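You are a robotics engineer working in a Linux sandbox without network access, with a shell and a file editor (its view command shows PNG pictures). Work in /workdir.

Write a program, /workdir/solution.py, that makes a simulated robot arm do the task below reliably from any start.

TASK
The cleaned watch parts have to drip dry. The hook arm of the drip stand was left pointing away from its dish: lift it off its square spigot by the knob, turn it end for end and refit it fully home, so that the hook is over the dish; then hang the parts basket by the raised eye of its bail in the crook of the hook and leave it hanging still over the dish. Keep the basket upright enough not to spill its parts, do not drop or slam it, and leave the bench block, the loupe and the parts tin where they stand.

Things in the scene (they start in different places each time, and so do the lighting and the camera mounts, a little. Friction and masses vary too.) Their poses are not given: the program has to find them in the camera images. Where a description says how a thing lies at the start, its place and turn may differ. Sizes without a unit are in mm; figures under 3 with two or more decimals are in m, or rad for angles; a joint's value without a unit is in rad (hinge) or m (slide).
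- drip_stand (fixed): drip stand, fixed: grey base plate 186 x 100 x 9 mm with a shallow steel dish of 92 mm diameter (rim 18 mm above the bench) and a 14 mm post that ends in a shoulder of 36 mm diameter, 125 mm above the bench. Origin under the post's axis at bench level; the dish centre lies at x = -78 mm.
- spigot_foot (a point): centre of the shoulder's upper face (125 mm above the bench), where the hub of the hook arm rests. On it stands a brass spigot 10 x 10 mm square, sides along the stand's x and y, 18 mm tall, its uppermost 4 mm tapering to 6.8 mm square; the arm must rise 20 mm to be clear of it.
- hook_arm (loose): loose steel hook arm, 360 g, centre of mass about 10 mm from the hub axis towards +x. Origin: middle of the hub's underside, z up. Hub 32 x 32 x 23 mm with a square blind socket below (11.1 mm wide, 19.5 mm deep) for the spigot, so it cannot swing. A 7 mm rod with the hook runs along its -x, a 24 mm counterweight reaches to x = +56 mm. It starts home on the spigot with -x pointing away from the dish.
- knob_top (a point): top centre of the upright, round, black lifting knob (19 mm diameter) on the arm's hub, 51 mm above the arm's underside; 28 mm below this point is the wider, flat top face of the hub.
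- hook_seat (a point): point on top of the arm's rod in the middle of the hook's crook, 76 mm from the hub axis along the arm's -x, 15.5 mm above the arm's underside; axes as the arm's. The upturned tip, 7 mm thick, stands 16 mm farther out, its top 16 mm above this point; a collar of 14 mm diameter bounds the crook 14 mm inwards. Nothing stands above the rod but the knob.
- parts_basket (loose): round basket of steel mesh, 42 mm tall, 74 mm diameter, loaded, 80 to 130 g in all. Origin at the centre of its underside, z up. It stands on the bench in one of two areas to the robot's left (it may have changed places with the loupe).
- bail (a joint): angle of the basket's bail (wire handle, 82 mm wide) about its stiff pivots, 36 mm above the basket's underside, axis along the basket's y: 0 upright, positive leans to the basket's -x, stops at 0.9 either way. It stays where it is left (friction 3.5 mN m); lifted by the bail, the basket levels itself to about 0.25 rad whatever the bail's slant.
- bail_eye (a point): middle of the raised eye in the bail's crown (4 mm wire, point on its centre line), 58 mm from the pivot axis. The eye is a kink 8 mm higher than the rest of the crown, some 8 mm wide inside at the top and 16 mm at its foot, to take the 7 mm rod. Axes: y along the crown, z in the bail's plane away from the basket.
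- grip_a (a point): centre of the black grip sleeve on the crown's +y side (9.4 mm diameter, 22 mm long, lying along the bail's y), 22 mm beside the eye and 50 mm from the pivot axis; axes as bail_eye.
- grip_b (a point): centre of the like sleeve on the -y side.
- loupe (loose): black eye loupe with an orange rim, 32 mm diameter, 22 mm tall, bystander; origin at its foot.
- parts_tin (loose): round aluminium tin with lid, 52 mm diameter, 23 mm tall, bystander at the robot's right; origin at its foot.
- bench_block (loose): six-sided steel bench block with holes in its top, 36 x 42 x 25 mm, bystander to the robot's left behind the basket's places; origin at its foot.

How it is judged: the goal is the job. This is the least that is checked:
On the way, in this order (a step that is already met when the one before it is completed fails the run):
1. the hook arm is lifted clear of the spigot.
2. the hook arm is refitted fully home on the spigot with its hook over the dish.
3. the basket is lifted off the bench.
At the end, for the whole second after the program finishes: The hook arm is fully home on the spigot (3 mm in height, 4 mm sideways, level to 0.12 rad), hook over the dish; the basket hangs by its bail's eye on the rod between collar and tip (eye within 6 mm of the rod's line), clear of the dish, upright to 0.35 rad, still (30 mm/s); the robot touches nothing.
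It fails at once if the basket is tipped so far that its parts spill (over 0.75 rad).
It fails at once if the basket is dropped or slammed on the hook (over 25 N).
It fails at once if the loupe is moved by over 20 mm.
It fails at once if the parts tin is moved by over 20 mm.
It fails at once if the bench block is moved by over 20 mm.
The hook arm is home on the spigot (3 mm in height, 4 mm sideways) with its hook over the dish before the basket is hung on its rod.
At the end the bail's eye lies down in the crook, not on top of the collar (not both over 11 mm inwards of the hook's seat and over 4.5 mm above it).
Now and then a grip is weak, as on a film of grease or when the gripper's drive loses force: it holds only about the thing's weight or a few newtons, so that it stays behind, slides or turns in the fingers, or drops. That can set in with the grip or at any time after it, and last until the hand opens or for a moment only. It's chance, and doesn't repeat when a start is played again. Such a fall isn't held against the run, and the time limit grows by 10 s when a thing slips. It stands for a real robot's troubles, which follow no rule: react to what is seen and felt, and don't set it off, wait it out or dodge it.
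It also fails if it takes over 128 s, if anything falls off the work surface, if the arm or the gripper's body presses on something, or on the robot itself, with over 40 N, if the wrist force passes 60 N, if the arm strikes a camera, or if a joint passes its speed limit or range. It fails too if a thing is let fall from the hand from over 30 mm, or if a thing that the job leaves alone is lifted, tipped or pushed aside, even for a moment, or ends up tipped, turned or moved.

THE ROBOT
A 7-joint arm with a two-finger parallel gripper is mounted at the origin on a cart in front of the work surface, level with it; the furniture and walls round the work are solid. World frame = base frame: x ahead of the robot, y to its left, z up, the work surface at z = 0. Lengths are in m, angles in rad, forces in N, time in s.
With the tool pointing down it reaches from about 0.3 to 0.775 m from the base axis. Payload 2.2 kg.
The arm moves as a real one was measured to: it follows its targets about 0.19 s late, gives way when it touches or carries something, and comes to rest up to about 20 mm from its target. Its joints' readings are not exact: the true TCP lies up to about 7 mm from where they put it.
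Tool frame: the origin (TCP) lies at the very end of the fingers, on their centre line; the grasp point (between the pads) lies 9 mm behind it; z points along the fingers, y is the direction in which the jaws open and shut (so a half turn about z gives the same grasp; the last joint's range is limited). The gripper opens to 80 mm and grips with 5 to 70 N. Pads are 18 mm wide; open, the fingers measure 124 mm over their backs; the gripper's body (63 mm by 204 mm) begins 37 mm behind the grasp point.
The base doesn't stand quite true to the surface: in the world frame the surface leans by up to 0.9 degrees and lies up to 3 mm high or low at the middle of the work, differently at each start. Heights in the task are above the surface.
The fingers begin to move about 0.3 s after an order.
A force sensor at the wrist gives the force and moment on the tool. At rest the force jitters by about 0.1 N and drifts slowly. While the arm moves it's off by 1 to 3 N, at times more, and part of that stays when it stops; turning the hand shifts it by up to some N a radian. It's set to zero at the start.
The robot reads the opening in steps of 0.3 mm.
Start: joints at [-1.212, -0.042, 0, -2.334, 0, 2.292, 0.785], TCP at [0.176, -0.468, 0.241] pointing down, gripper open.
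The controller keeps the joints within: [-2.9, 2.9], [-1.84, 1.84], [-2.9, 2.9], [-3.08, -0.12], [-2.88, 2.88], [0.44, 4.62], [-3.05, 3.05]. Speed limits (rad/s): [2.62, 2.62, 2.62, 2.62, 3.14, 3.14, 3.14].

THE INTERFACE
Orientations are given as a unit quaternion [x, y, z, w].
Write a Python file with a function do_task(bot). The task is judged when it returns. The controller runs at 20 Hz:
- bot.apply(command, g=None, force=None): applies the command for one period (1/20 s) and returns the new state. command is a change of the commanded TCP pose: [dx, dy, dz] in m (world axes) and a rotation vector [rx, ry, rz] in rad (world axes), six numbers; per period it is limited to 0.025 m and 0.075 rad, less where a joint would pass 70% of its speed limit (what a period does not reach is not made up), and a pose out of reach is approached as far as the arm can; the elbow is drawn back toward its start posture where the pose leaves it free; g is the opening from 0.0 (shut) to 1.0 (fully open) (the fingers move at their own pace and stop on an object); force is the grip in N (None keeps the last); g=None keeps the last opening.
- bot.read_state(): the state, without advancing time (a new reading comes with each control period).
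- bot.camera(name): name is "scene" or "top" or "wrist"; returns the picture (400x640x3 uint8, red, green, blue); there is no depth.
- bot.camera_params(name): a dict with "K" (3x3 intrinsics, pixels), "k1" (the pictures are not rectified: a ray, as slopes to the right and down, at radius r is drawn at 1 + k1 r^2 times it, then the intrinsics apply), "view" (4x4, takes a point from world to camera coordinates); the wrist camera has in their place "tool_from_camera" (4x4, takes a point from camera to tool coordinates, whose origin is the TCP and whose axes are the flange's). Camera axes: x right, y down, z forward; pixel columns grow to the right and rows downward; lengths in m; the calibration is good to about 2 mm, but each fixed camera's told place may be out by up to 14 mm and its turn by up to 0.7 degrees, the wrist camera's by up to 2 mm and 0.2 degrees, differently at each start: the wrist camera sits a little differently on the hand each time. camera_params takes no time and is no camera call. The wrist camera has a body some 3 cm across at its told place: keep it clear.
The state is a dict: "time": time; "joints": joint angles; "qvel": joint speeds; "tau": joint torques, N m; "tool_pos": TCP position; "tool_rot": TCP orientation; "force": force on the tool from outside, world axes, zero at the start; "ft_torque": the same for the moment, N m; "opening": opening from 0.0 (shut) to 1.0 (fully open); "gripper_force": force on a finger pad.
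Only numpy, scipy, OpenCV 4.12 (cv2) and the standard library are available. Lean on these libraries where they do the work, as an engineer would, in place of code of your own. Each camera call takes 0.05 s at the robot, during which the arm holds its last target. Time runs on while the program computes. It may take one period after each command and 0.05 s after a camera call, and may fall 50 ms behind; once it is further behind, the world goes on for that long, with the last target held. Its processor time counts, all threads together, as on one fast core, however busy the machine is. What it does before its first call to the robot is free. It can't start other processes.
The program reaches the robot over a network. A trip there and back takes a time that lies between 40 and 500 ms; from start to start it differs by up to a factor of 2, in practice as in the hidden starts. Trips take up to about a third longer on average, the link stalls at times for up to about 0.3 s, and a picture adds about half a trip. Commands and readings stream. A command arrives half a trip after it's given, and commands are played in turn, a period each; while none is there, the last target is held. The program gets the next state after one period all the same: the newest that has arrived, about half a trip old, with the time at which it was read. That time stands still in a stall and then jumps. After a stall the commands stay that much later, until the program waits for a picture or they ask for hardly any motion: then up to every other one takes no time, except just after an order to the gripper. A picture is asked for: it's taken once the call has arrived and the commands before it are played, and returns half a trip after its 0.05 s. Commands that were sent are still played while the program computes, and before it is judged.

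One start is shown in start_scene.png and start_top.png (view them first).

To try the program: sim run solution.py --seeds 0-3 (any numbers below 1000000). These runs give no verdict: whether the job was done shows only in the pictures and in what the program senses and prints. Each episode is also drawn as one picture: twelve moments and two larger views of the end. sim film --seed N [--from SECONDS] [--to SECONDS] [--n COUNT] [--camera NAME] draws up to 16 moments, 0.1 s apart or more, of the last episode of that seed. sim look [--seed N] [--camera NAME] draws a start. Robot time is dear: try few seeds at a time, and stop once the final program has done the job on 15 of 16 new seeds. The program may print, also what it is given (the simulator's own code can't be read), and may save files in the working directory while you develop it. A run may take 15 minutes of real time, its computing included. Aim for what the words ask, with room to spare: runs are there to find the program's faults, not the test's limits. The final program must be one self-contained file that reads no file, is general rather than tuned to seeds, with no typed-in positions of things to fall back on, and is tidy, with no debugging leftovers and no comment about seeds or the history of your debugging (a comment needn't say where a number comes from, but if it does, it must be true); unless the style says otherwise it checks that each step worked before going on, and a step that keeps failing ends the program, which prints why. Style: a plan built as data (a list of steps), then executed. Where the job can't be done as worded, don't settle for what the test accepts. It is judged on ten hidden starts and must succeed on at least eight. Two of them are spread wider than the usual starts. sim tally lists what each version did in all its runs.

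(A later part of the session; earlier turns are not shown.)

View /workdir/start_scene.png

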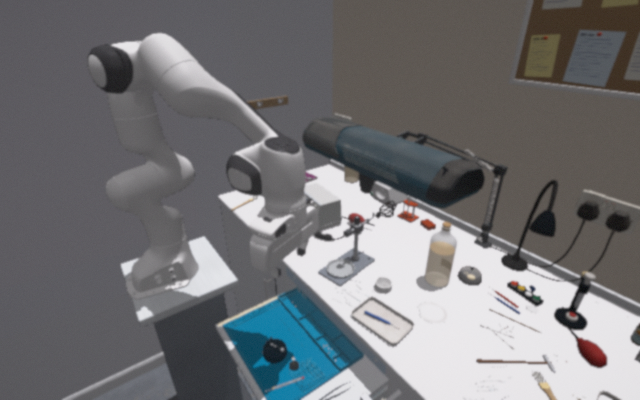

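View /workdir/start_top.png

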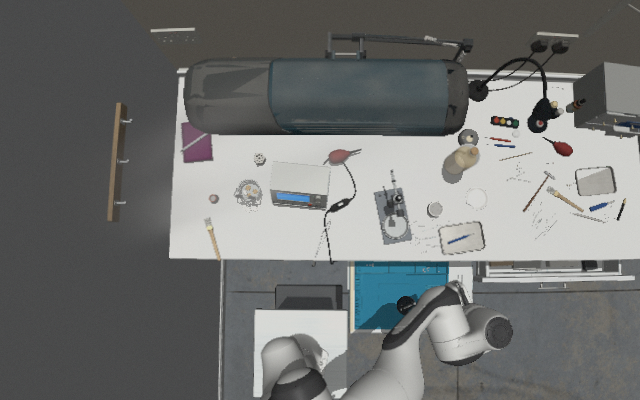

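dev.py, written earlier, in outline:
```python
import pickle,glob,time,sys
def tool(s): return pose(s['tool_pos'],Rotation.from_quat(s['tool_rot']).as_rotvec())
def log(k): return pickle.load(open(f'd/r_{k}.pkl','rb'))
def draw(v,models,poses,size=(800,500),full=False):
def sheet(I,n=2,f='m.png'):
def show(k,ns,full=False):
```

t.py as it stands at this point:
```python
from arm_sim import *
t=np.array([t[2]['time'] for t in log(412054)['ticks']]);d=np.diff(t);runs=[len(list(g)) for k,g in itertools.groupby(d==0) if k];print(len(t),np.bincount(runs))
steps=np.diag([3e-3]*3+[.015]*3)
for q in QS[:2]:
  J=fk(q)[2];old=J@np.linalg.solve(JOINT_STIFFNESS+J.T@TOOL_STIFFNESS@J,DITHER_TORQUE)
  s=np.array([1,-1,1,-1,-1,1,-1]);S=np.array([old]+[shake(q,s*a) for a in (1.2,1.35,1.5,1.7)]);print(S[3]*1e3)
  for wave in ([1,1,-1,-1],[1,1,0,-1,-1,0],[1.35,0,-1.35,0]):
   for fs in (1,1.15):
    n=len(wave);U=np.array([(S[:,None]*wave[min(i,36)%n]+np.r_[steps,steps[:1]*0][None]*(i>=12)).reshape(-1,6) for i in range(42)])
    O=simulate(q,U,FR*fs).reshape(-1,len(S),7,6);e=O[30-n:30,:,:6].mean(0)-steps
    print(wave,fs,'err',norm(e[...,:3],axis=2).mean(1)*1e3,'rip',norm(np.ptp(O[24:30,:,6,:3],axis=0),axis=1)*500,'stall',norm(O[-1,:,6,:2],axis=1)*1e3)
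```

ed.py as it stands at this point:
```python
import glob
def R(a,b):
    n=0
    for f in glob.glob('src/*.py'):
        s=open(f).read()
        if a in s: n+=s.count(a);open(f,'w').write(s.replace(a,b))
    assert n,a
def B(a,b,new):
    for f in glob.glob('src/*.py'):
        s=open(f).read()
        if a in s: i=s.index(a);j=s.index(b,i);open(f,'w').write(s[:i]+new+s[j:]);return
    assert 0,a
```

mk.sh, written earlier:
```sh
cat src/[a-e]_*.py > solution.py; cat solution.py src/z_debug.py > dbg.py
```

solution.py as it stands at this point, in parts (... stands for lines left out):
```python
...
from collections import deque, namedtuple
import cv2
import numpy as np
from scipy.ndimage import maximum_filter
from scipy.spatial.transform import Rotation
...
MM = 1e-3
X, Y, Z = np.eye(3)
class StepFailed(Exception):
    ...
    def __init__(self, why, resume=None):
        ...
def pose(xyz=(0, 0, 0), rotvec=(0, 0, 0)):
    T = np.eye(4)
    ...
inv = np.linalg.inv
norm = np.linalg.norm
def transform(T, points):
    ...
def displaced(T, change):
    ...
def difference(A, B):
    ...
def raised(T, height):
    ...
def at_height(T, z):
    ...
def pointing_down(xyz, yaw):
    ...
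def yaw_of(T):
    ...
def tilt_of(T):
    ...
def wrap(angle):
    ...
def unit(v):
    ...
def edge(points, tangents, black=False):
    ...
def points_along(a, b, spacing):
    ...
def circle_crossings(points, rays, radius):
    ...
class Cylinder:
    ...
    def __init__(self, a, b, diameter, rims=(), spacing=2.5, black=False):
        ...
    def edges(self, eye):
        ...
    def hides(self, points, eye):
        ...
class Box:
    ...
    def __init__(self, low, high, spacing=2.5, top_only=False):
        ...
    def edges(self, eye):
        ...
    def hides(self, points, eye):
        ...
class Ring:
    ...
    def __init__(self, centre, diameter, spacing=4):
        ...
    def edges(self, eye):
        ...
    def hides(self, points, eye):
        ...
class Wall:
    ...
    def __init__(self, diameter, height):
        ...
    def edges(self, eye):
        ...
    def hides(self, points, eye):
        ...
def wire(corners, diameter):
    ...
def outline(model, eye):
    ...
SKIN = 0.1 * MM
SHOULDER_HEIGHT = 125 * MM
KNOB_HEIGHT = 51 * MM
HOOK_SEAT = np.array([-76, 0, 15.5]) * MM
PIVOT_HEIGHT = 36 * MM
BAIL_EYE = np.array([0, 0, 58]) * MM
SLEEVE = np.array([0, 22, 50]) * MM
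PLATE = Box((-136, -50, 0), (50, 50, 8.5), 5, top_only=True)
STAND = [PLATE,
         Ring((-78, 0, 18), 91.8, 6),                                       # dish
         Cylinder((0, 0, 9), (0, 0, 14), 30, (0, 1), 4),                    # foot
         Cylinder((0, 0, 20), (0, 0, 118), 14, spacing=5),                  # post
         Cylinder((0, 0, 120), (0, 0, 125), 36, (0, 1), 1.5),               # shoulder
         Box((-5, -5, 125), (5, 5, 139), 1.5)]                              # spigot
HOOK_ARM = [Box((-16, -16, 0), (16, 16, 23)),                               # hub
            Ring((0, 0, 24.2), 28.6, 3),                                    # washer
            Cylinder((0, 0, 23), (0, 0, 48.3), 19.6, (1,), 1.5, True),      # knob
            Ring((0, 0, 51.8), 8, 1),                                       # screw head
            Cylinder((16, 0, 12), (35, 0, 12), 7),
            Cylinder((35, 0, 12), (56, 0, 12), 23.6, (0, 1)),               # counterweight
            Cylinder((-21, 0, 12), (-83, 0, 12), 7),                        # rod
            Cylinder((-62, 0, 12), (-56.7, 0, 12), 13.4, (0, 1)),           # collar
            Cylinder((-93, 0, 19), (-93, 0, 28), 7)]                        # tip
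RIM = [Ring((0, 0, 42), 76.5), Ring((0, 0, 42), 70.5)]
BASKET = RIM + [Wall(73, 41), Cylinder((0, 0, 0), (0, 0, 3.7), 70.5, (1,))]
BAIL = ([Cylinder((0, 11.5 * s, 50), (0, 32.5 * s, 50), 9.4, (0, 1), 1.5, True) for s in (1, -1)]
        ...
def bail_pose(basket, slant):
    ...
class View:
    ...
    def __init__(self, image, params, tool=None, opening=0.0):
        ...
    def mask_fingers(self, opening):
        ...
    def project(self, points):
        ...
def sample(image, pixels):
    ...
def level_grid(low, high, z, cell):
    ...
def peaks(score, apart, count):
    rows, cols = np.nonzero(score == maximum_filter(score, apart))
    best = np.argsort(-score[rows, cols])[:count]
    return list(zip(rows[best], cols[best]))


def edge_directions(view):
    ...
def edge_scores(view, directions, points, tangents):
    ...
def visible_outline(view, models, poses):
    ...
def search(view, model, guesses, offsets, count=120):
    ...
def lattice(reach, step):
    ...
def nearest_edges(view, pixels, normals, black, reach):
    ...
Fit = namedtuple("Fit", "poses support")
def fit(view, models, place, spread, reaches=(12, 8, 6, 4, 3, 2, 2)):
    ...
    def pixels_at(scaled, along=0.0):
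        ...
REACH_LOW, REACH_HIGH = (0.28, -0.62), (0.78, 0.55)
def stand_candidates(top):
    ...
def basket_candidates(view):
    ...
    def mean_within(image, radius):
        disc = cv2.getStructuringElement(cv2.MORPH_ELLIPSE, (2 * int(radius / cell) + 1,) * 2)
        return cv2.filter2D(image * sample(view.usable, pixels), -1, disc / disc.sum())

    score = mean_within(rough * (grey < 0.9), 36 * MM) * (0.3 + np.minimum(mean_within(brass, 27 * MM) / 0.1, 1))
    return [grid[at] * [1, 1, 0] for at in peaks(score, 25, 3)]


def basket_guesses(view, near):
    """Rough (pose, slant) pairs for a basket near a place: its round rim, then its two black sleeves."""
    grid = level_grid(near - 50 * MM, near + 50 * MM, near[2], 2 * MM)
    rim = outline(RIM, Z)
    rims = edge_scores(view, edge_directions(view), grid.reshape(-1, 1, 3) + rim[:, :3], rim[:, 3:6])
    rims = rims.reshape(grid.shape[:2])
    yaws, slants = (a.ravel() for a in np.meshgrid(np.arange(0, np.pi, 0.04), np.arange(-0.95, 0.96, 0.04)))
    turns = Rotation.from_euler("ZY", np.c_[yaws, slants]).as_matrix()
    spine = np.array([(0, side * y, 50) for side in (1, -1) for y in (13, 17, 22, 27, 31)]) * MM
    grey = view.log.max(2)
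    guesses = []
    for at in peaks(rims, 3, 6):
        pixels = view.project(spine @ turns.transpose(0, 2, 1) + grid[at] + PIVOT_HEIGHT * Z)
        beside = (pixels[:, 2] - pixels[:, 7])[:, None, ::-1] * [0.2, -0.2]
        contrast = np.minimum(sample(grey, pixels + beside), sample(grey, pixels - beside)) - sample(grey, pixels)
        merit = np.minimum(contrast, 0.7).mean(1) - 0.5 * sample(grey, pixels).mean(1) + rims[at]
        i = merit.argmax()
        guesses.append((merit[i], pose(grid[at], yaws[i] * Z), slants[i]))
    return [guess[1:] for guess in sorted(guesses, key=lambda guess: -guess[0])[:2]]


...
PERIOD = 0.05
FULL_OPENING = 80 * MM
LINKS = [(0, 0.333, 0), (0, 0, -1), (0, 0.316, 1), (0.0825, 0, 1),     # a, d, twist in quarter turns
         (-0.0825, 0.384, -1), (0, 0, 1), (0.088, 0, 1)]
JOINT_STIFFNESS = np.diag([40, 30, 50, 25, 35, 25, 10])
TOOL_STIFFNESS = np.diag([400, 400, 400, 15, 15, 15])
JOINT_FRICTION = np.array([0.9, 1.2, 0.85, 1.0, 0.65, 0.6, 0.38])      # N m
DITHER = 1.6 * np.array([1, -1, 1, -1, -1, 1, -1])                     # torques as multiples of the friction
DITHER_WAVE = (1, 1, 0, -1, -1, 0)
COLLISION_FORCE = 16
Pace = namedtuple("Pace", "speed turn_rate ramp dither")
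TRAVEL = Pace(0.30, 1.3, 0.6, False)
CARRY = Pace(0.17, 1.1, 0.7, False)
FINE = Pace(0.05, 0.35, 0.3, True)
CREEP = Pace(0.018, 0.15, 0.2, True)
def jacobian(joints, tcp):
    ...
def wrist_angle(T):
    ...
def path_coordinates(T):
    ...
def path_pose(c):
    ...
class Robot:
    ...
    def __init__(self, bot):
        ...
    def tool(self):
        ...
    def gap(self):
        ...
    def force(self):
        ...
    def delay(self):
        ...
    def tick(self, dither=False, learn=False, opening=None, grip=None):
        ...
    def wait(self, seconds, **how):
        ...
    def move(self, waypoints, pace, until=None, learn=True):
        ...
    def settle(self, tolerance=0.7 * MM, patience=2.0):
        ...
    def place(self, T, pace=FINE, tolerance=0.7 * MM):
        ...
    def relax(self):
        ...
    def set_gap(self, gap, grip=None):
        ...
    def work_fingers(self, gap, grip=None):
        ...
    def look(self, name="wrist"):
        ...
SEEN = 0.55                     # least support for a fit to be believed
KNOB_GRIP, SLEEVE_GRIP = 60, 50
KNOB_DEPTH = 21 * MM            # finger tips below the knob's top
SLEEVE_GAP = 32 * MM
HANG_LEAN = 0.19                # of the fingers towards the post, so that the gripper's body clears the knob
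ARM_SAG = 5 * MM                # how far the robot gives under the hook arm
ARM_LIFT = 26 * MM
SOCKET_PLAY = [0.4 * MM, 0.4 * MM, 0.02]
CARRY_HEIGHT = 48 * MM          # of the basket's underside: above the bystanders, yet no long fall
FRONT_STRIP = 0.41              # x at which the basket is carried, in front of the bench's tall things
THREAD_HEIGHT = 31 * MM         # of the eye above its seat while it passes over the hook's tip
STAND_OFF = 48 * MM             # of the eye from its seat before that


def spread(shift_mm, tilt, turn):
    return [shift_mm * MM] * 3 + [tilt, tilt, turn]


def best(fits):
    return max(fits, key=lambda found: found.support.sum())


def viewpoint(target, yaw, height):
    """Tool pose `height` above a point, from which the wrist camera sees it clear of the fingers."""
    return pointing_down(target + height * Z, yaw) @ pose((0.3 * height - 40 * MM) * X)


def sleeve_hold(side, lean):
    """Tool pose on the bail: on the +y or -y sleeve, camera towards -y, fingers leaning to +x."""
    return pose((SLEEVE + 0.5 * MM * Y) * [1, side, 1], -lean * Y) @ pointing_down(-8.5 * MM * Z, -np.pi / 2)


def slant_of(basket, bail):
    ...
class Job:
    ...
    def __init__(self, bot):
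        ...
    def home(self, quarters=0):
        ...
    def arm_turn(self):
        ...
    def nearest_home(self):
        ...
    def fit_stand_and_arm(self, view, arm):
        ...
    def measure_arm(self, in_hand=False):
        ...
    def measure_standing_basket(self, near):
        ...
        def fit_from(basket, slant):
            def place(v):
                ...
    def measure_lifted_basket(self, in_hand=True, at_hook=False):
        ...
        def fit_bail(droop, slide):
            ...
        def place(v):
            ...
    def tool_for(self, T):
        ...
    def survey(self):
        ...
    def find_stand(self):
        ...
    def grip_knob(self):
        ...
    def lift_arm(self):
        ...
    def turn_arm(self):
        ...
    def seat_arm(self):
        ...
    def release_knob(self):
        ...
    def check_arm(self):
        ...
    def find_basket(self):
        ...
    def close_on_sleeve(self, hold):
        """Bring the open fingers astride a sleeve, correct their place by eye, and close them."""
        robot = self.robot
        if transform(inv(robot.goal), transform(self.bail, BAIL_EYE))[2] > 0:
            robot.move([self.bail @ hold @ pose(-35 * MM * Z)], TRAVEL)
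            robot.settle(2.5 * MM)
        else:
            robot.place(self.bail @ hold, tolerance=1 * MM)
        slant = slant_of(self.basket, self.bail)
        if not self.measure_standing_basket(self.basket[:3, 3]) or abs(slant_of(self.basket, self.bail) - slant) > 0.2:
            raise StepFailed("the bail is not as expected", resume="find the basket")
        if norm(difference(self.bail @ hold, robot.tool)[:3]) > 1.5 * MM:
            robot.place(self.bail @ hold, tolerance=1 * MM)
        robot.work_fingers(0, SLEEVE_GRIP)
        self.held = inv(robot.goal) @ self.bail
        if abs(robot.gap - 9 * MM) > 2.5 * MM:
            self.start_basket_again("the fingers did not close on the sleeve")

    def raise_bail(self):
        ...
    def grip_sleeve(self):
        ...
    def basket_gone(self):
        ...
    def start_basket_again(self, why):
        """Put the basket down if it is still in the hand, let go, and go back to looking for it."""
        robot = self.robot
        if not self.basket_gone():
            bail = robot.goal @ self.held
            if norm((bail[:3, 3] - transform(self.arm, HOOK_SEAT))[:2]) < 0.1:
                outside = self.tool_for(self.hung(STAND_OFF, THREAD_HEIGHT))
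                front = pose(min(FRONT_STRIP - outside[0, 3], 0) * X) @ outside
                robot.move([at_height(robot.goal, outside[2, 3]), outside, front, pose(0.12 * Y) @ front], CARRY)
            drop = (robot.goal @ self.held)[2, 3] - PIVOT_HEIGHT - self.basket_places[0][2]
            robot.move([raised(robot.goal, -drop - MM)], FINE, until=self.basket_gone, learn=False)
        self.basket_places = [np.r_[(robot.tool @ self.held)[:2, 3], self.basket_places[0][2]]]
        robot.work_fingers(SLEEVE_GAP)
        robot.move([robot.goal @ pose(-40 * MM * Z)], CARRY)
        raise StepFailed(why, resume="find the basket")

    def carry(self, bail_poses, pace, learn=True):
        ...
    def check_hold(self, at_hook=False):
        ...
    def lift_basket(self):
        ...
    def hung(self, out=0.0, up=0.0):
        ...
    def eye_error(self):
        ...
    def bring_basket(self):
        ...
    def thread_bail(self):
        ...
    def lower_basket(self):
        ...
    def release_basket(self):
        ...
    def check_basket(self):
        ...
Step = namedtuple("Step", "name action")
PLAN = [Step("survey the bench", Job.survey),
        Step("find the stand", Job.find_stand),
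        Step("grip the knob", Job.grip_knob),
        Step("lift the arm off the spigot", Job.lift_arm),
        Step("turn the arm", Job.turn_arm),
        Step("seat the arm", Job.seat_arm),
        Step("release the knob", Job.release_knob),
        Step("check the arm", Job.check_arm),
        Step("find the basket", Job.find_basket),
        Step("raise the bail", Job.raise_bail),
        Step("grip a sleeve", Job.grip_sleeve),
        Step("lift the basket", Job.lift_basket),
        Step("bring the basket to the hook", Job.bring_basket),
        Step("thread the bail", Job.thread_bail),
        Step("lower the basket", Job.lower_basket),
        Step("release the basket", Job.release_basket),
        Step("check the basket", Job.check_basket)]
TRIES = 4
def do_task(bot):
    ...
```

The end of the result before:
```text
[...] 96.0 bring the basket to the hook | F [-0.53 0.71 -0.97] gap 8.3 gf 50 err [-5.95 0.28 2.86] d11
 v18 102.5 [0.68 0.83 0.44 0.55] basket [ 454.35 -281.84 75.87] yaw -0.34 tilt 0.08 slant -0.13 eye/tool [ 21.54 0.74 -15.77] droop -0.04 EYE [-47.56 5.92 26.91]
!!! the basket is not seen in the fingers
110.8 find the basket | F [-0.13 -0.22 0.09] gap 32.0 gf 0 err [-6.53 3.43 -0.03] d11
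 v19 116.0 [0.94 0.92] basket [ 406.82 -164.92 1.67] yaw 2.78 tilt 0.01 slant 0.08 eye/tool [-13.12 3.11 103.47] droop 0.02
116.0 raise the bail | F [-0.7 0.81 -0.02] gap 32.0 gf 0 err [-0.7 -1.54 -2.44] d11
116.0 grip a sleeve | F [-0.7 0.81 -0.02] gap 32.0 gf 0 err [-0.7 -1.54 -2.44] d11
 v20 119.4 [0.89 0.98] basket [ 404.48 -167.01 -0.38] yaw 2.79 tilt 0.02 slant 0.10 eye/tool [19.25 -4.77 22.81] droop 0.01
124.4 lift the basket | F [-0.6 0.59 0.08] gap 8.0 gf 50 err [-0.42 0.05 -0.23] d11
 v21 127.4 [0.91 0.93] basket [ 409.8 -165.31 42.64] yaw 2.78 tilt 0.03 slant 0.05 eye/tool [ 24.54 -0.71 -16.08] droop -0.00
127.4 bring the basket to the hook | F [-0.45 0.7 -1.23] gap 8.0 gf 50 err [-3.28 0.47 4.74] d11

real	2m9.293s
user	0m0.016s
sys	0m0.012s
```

```bash
cd /workdir; cp d/r_* old/; cat > t.py <<'E'
from dev import *
for k,ns in ((79975,(4,5,6,7)),(76936,(4,5,6,7)),(63624,(4,5,6,7)),(17195,(4,5))):
    L=log(k);R=[];print(k)
    for n in ns:
        T=L['views'][n][2];f=[f for f in L['fits'] if f[0]==n][-1];t=float([x for x in L['txt'] if x.startswith(f'   v{n} ')][0].split()[1])
        i=max(i for i,x in enumerate(L['ticks']) if x[2]['time']<t-.1);g,tr,s=L['ticks'][i]
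        if not R: S0=f[2][0]
        true=S0@inv(f[2][0])@T
        R.append(np.r_[g[:3,3],g[:3,3]+tr[:3],T[:3,3],true[:3,3]]*1e3);d=R[-1]-np.tile(R[0][:3],4);print(n,'ph',i%6,'goal',d[:3],'cmd',d[3:6],'read',d[6:9],'true',d[9:])
ticks(79975,19,23,2)
E
python3 t.py | sed 's/q \[[^]]*\]//'
```

View /workdir/pics/film_16_3.png

```text
79975
4 ph 5 goal [0. 0. 0.] cmd [0.21 0.4  4.8 ] read [-0.43 -0.46 -0.98] true [-0.43 -0.46 -0.98]
5 ph 2 goal [ 0.16 -2.07 -2.  ] cmd [ 0.63 -1.61  3.25] read [ 0.65 -1.61 -2.36] true [-0.98 -4.57 -2.3 ]
6 ph 0 goal [ 1.79  0.88 -3.34] cmd [2.04 1.52 2.17] read [ 1.52 -0.22 -3.52] true [ 1.16 -0.53 -3.7 ]
7 ph 5 goal [ 0.57 -1.76 -3.66] cmd [ 0.69 -1.05  1.93] read [ 0.09 -1.59 -3.49] true [-0.47 -2.18 -3.59]
76936
4 ph 3 goal [0. 0. 0.] cmd [-0.03  0.5   5.45] read [ 0.75  1.21 -0.7 ] true [ 0.75  1.21 -0.7 ]
5 ph 4 goal [ 0.91 -0.04 -1.67] cmd [1.28 0.52 3.92] read [ 1.52  1.14 -1.75] true [ 2.05  2.29 -1.87]
6 ph 4 goal [ 0.4  -1.19 -2.72] cmd [ 0.93 -0.76  2.84] read [ 1.21  0.36 -2.57] true [ 2.02  2.01 -2.7 ]
7 ph 4 goal [ 0.12 -1.67 -3.55] cmd [ 0.72 -1.46  1.85] read [ 0.5  -0.9  -3.46] true [ 1.17  0.48 -3.64]
63624
4 ph 2 goal [0. 0. 0.] cmd [-0.25  0.71  5.5 ] read [ 0.34  0.62 -0.74] true [ 0.34  0.62 -0.74]
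5 ph 0 goal [ 0.45 -3.11 -1.75] cmd [ 0.59 -2.65  3.85] read [ 0.07 -3.9  -1.8 ] true [ 1.13 -1.21 -1.99]
6 ph 1 goal [-0.57 -5.77 -2.81] cmd [-0.59 -5.51  2.8 ] read [-1.43 -6.42 -2.62] true [-0.83 -4.83 -2.63]
7 ph 0 goal [-0.09 -4.69 -3.59] cmd [ 0.34 -3.97  1.87] read [-0.29 -4.91 -3.59] true [ 0.57 -2.38 -3.78]
17195
4 ph 3 goal [0. 0. 0.] cmd [-0.32  1.1   4.25] read [ 0.06  1.72 -1.9 ] true [ 0.06  1.72 -1.9 ]
5 ph 1 goal [ 1.57  0.13 -2.9 ] cmd [2.13 0.39 2.42] read [ 1.77 -0.31 -3.3 ] true [ 1.78  0.12 -3.57]
19.35 [ 536. -278.  177.] err [-0.4 -0.4 -1.   5.8  3.1  2.3] trim [  0.   0.   5. -13. -11.  -1.]  F [-0.9 -0.5 -3.6] 17.7 60
19.43 [ 536. -278.  177.] err [-0.3  0.2 -0.6  8.1  2.9  4.2] trim [  0.   0.   5. -13. -11.  -1.]  F [-0.7 -0.6 -3.6] 17.7 60
19.52 [ 536. -280.  176.] err [-0.3  1.5  0.5 14.2  2.2  8.8] trim [  0.   0.   5. -14. -11.  -1.]  F [-0.4 -0.6 -3.7] 17.7 60
19.67 [ 536. -280.  175.] err [-0.4  2.   1.  17.3  1.9 11. ] trim [  0.   0.   5. -14. -11.  -1.]  F [-0.6 -0.5 -3.8] 17.7 60
19.76 [ 536. -280.  175.] err [ 0.1  2.8  1.2 15.3 -0.4 14.4] trim [  0.   0.   5. -14. -11.  -2.]  F [-0.1 -1.3 -3.4] 17.7 60
19.86 [ 536. -280.  175.] err [ 0.4  4.2  1.4 13.5 -1.4 17. ] trim [  0.   0.   5. -14. -11.  -3.]  F [-0.   0.7 -3.5] 17.7 60
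19.97 [ 536. -280.  175.] err [-0.4  1.1  1.  16.1  3.   5.4] trim [  0.   0.   5. -15. -11.  -3.]  F [-0.5 -1.5 -3.1] 17.7 60
20.05 [ 536. -280.  175.] err [-1.1 -0.7  0.6  9.8  1.5  6.4] trim [  0.   0.   5. -15. -12.  -3.]  F [-0.9 -1.4 -3.6] 17.7 60
20.16 [ 536. -280.  175.] err [-0.7  1.   0.2  5.2 -0.3 10.8] trim [  0.   0.   5. -15. -12.  -3.]  F [-0.5  0.3 -3.9] 17.7 60
20.26 [ 536. -280.  175.] err [-0.7 -0.3 -0.2 10.9  4.4 -0. ] trim [  0.   0.   5. -16. -12.  -3.]  F [-0.5 -0.4 -3.9] 17.7 60
20.37 [ 536. -280.  175.] err [-0.8 -1.7 -0.3  6.3  2.1  1. ] trim [  0.   1.   5. -17. -12.  -3.]  F [-0.9 -1.4 -3.8] 17.7 60
20.45 [ 536. -280.  175.] err [-0.3  0.4 -0.2  2.7 -0.3  6.1] trim [  0.   1.   5. -17. -12.  -3.]  F [-0.9  0.1 -3.4] 17.7 60
20.57 [ 536. -280.  175.] err [-0.1 -0.  -0.4  8.1  3.4 -1.4] trim [  0.   0.   5. -17. -12.  -3.]  F [ 0.  -0.5 -3.6] 17.7 60
20.67 [ 536. -280.  175.] err [-0.2 -1.1 -0.3  4.1  1.3  0.1] trim [  0.   0.   5. -17. -12.  -3.]  F [-0.7 -1.8 -3.7] 17.7 60
21.27 [ 536. -280.  175.] err [ 0.4  0.3 -0.3  2.7  2.2  0.5] trim [  0.   0.   5. -17. -12.  -3.]  F [-0.5 -0.3 -3.7] 17.7 60
21.37 [ 537. -279.  175.] err [-0.4 -1.1  0.2  1.6  2.4 -1.9] trim [  0.   0.   5. -17. -13.  -3.]  F [-0.6 -0.4 -3.7] 17.7 60
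21.43 [ 538. -277.  174.] err [-1.2 -2.6  0.8  0.2  2.5 -4.5] trim [  0.   0.   5. -17. -13.  -3.]  F [-0.6 -0.4 -3.6] 17.7 60
21.57 [ 538. -277.  174.] err [-1.6 -3.3  0.9  0.9  3.  -7. ] trim [  0.   0.   5. -18. -13.  -3.]  F [-0.8  0.4 -3.4] 17.7 60
21.64 [ 538. -277.  174.] err [ -1.9  -4.8   0.8   4.6   5.4 -12.6] trim [  0.   1.   5. -18. -13.  -2.]  F [-0.7 -0.2 -3.7] 17.7 60
21.76 [ 538. -277.  174.] err [-1.5 -5.1  0.7  0.6  2.3 -8.3] trim [  0.   1.   5. -19. -14.  -2.]  F [-0.2 -1.3 -3.4] 17.7 60
21.85 [ 538. -277.  174.] err [-0.6 -1.5  0.6 -2.1 -0.4 -0.2] trim [  0.   1.   5. -18. -13.  -2.]  F [ 0.4  0.4 -3.4] 17.7 60
21.97 [ 538. -277.  174.] err [ 0.1 -0.4  0.1  6.   3.8 -5.7] trim [  0.   1.   5. -19. -14.  -2.]  F [-0.6  0.3 -3.6] 17.7 60
22.04 [ 538. -277.  174.] err [-0.1 -1.6 -0.3  5.9  4.3 -7.6] trim [  0.   1.   5. -19. -14.  -2.]  F [-0.8 -1.2 -4. ] 17.7 60
22.15 [ 538. -277.  174.] err [ 0.3  0.1 -0.2 -1.2 -1.5  2. ] trim [  0.   1.   6. -19. -14.  -2.]  F [-1.  -0.2 -4. ] 17.7 60
22.23 [ 538. -277.  174.] err [ 0.7  1.3 -0.2  1.1 -0.3  1.4] trim [  0.   1.   6. -19. -14.  -2.]  F [-0.4  0.5 -3.7] 17.7 60
22.91 [ 538. -277.  174.] err [ 0.3 -0.  -0.2  2.3  2.  -2.2] trim [  0.   1.   6. -19. -14.  -2.]  F [-0.3 -0.2 -3.5] 17.7 60
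```

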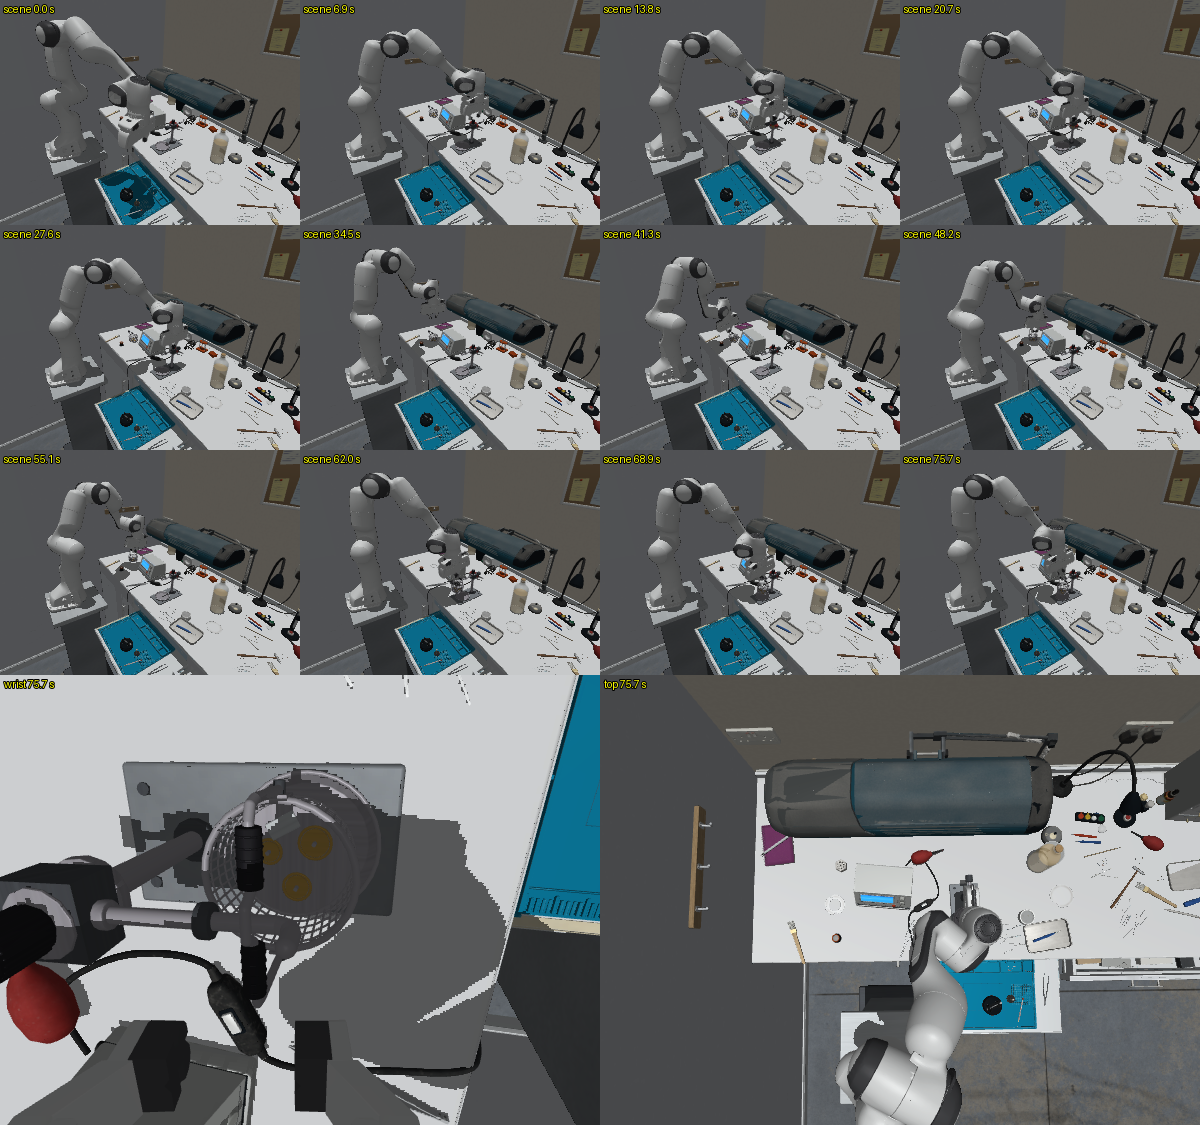

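```bash
cd /workdir; python3 - <<'E'
from ed import *
B("def basket_guesses","    yaws, slants",'''def basket_guesses(view, near):
    """Rough (pose, slant) pairs for a basket near a place, best first: its round rim, then its black sleeves."""
    grid = np.array([level_grid(near - 45 * MM, near + 45 * MM, near[2] + dz, 1.5 * MM) for dz in (-4 * MM, 0, 4 * MM, 8 * MM)])
    directions, rim = edge_directions(view), outline(RIM, Z)[::2]
    rims = edge_scores(view, directions, grid.reshape(-1, 1, 3) + rim[:, :3], rim[:, 3:6]).reshape(grid.shape[:3])
''')
R("""    rows, cols = np.nonzero(score == maximum_filter(score, apart))
    best = np.argsort(-score[rows, cols])[:count]
    return list(zip(rows[best], cols[best]))""","""    found = np.argwhere(score == maximum_filter(score, apart))
    return [tuple(at) for at in found[np.argsort(-score[tuple(found.T)])[:count]]]""")
R("peaks(rims, 3, 6)","peaks(rims, 3, 12)")
R(" - 0.5 * sample(grey, pixels).mean(1) + rims[at]"," - 0.5 * sample(grey, pixels).mean(1)")
B("        guesses.append((merit[i]","\n\n",'''        basket = pose(grid[at], yaws[i] * Z)
        bail = bail_pose(basket, slants[i])
        rows = outline(BAIL, transform(inv(bail), view.camera[:3, 3]))
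        wires = edge_scores(view, directions, transform(bail, rows[None, :, :3]), rows[:, 3:6] @ bail[:3, :3].T)[0]
        guesses.append((0.5 * merit[i] + rims[at] + wires, basket, slants[i]))
    return [guess[1:] for guess in sorted(guesses, key=lambda guess: -guess[0])[:5]]''')
B("def best(fits)","\n\ndef viewpoint",'''def best(fits):
    """The first fit that is plainly right, or else the one with most support."""
    tried = []
    for found in fits:
        if found.support.min() > 0.85:
            return found
        tried.append(found)
    return max(tried, key=lambda found: found.support.sum())
''')
E
sh mk.sh; cat > t2.py <<'E'
from dev import *
import os
rng=np.random.default_rng(0)
class Fake: pass
for f in sorted(glob.glob(sys.argv[1]+'/r_*.pkl')):
    L=pickle.load(open(f,'rb'));step=''
    for x in L['txt']:
        if not x.startswith('   v'): step=x;continue
        if not any(s in step for s in('find the basket','raise the','grip a')): continue
        n=int(x.split()[0][1:]);v=View(*L['views'][n]);P=max((f for f in L['fits'] if f[0]==n),key=lambda f:f[3].sum())[2]
        j=Job.__new__(Job);j.robot=Fake();j.robot.look=lambda:v;R=[];t=time.time()
        for i in range(5):
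            j.basket,j.bail=P;ok=j.measure_standing_basket(P[0][:3,3]+rng.uniform(-1,1,3)*[.025,.025,.006]);R.append(np.r_[transform(j.bail,SLEEVE)*1e3,slant_of(j.basket,j.bail)*100,ok])
        print(f,n,np.ptp(R,axis=0)[:4],np.mean(R,0)[4],'%.2f'%((time.time()-t)/5))
E
python3 t2.py old; cat > t.py <<'E'
from dev import *
P=pickle.load(open('d/p0_0.pkl','rb'))[0]['top'];I=[]
for i in range(10,34):
    im=cv2.imread(f'pics/look_{i}.png');v=View(im[...,::-1].copy(),P)
    T=stand_candidates(v)[0];a,b=v.project(transform(T,np.array([[0,0,.176],[-.078,0,.01]]))).astype(int);cv2.arrowedLine(im,a,b,(0,0,255))
    cv2.circle(im,v.project([p for p in basket_candidates(v) if p[1]>0][0]+.02*Z).astype(int),3,(0,0,255),-1)
    I.append(cv2.resize(im[120:280,160:460],None,fx=1.3,fy=1.3))
sheet(I,4)
E
python3 t.py
```

View /workdir/m.png

```text
old/r_17195.pkl 8 [0.06 0.07 0.17 0.11] 1.0 0.21
old/r_17195.pkl 9 [0.01 0.23 0.27 1.4 ] 1.0 0.21
old/r_17195.pkl 10 [0.08 0.12 0.17 1.09] 1.0 0.23
old/r_63624.pkl 10 [0.64 1.33 2.74 2.78] 1.0 0.24
old/r_63624.pkl 11 [0.   0.04 0.02 0.05] 1.0 0.24
old/r_63624.pkl 12 [ 1.77 44.89  1.94 14.3 ] 0.8 0.27
old/r_63624.pkl 15 [0.07 0.12 0.34 0.78] 1.0 0.20
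old/r_63624.pkl 16 [0.22 0.18 0.52 0.61] 1.0 0.23
old/r_63624.pkl 19 [0.09 0.13 0.21 0.23] 1.0 0.21
old/r_63624.pkl 20 [0.47 0.07 1.55 1.43] 1.0 0.26
old/r_76936.pkl 10 [0.13 0.36 0.81 0.66] 1.0 0.22
old/r_76936.pkl 11 [0.   0.08 0.08 0.23] 1.0 0.21
old/r_76936.pkl 12 [0.04 0.09 0.14 0.72] 1.0 0.22
old/r_79975.pkl 10 [0.47 1.   2.97 1.38] 1.0 0.30
old/r_79975.pkl 11 [0.03 0.23 0.27 0.69] 1.0 0.30
old/r_79975.pkl 12 [0.03 0.04 0.1  0.33] 1.0 0.30
```

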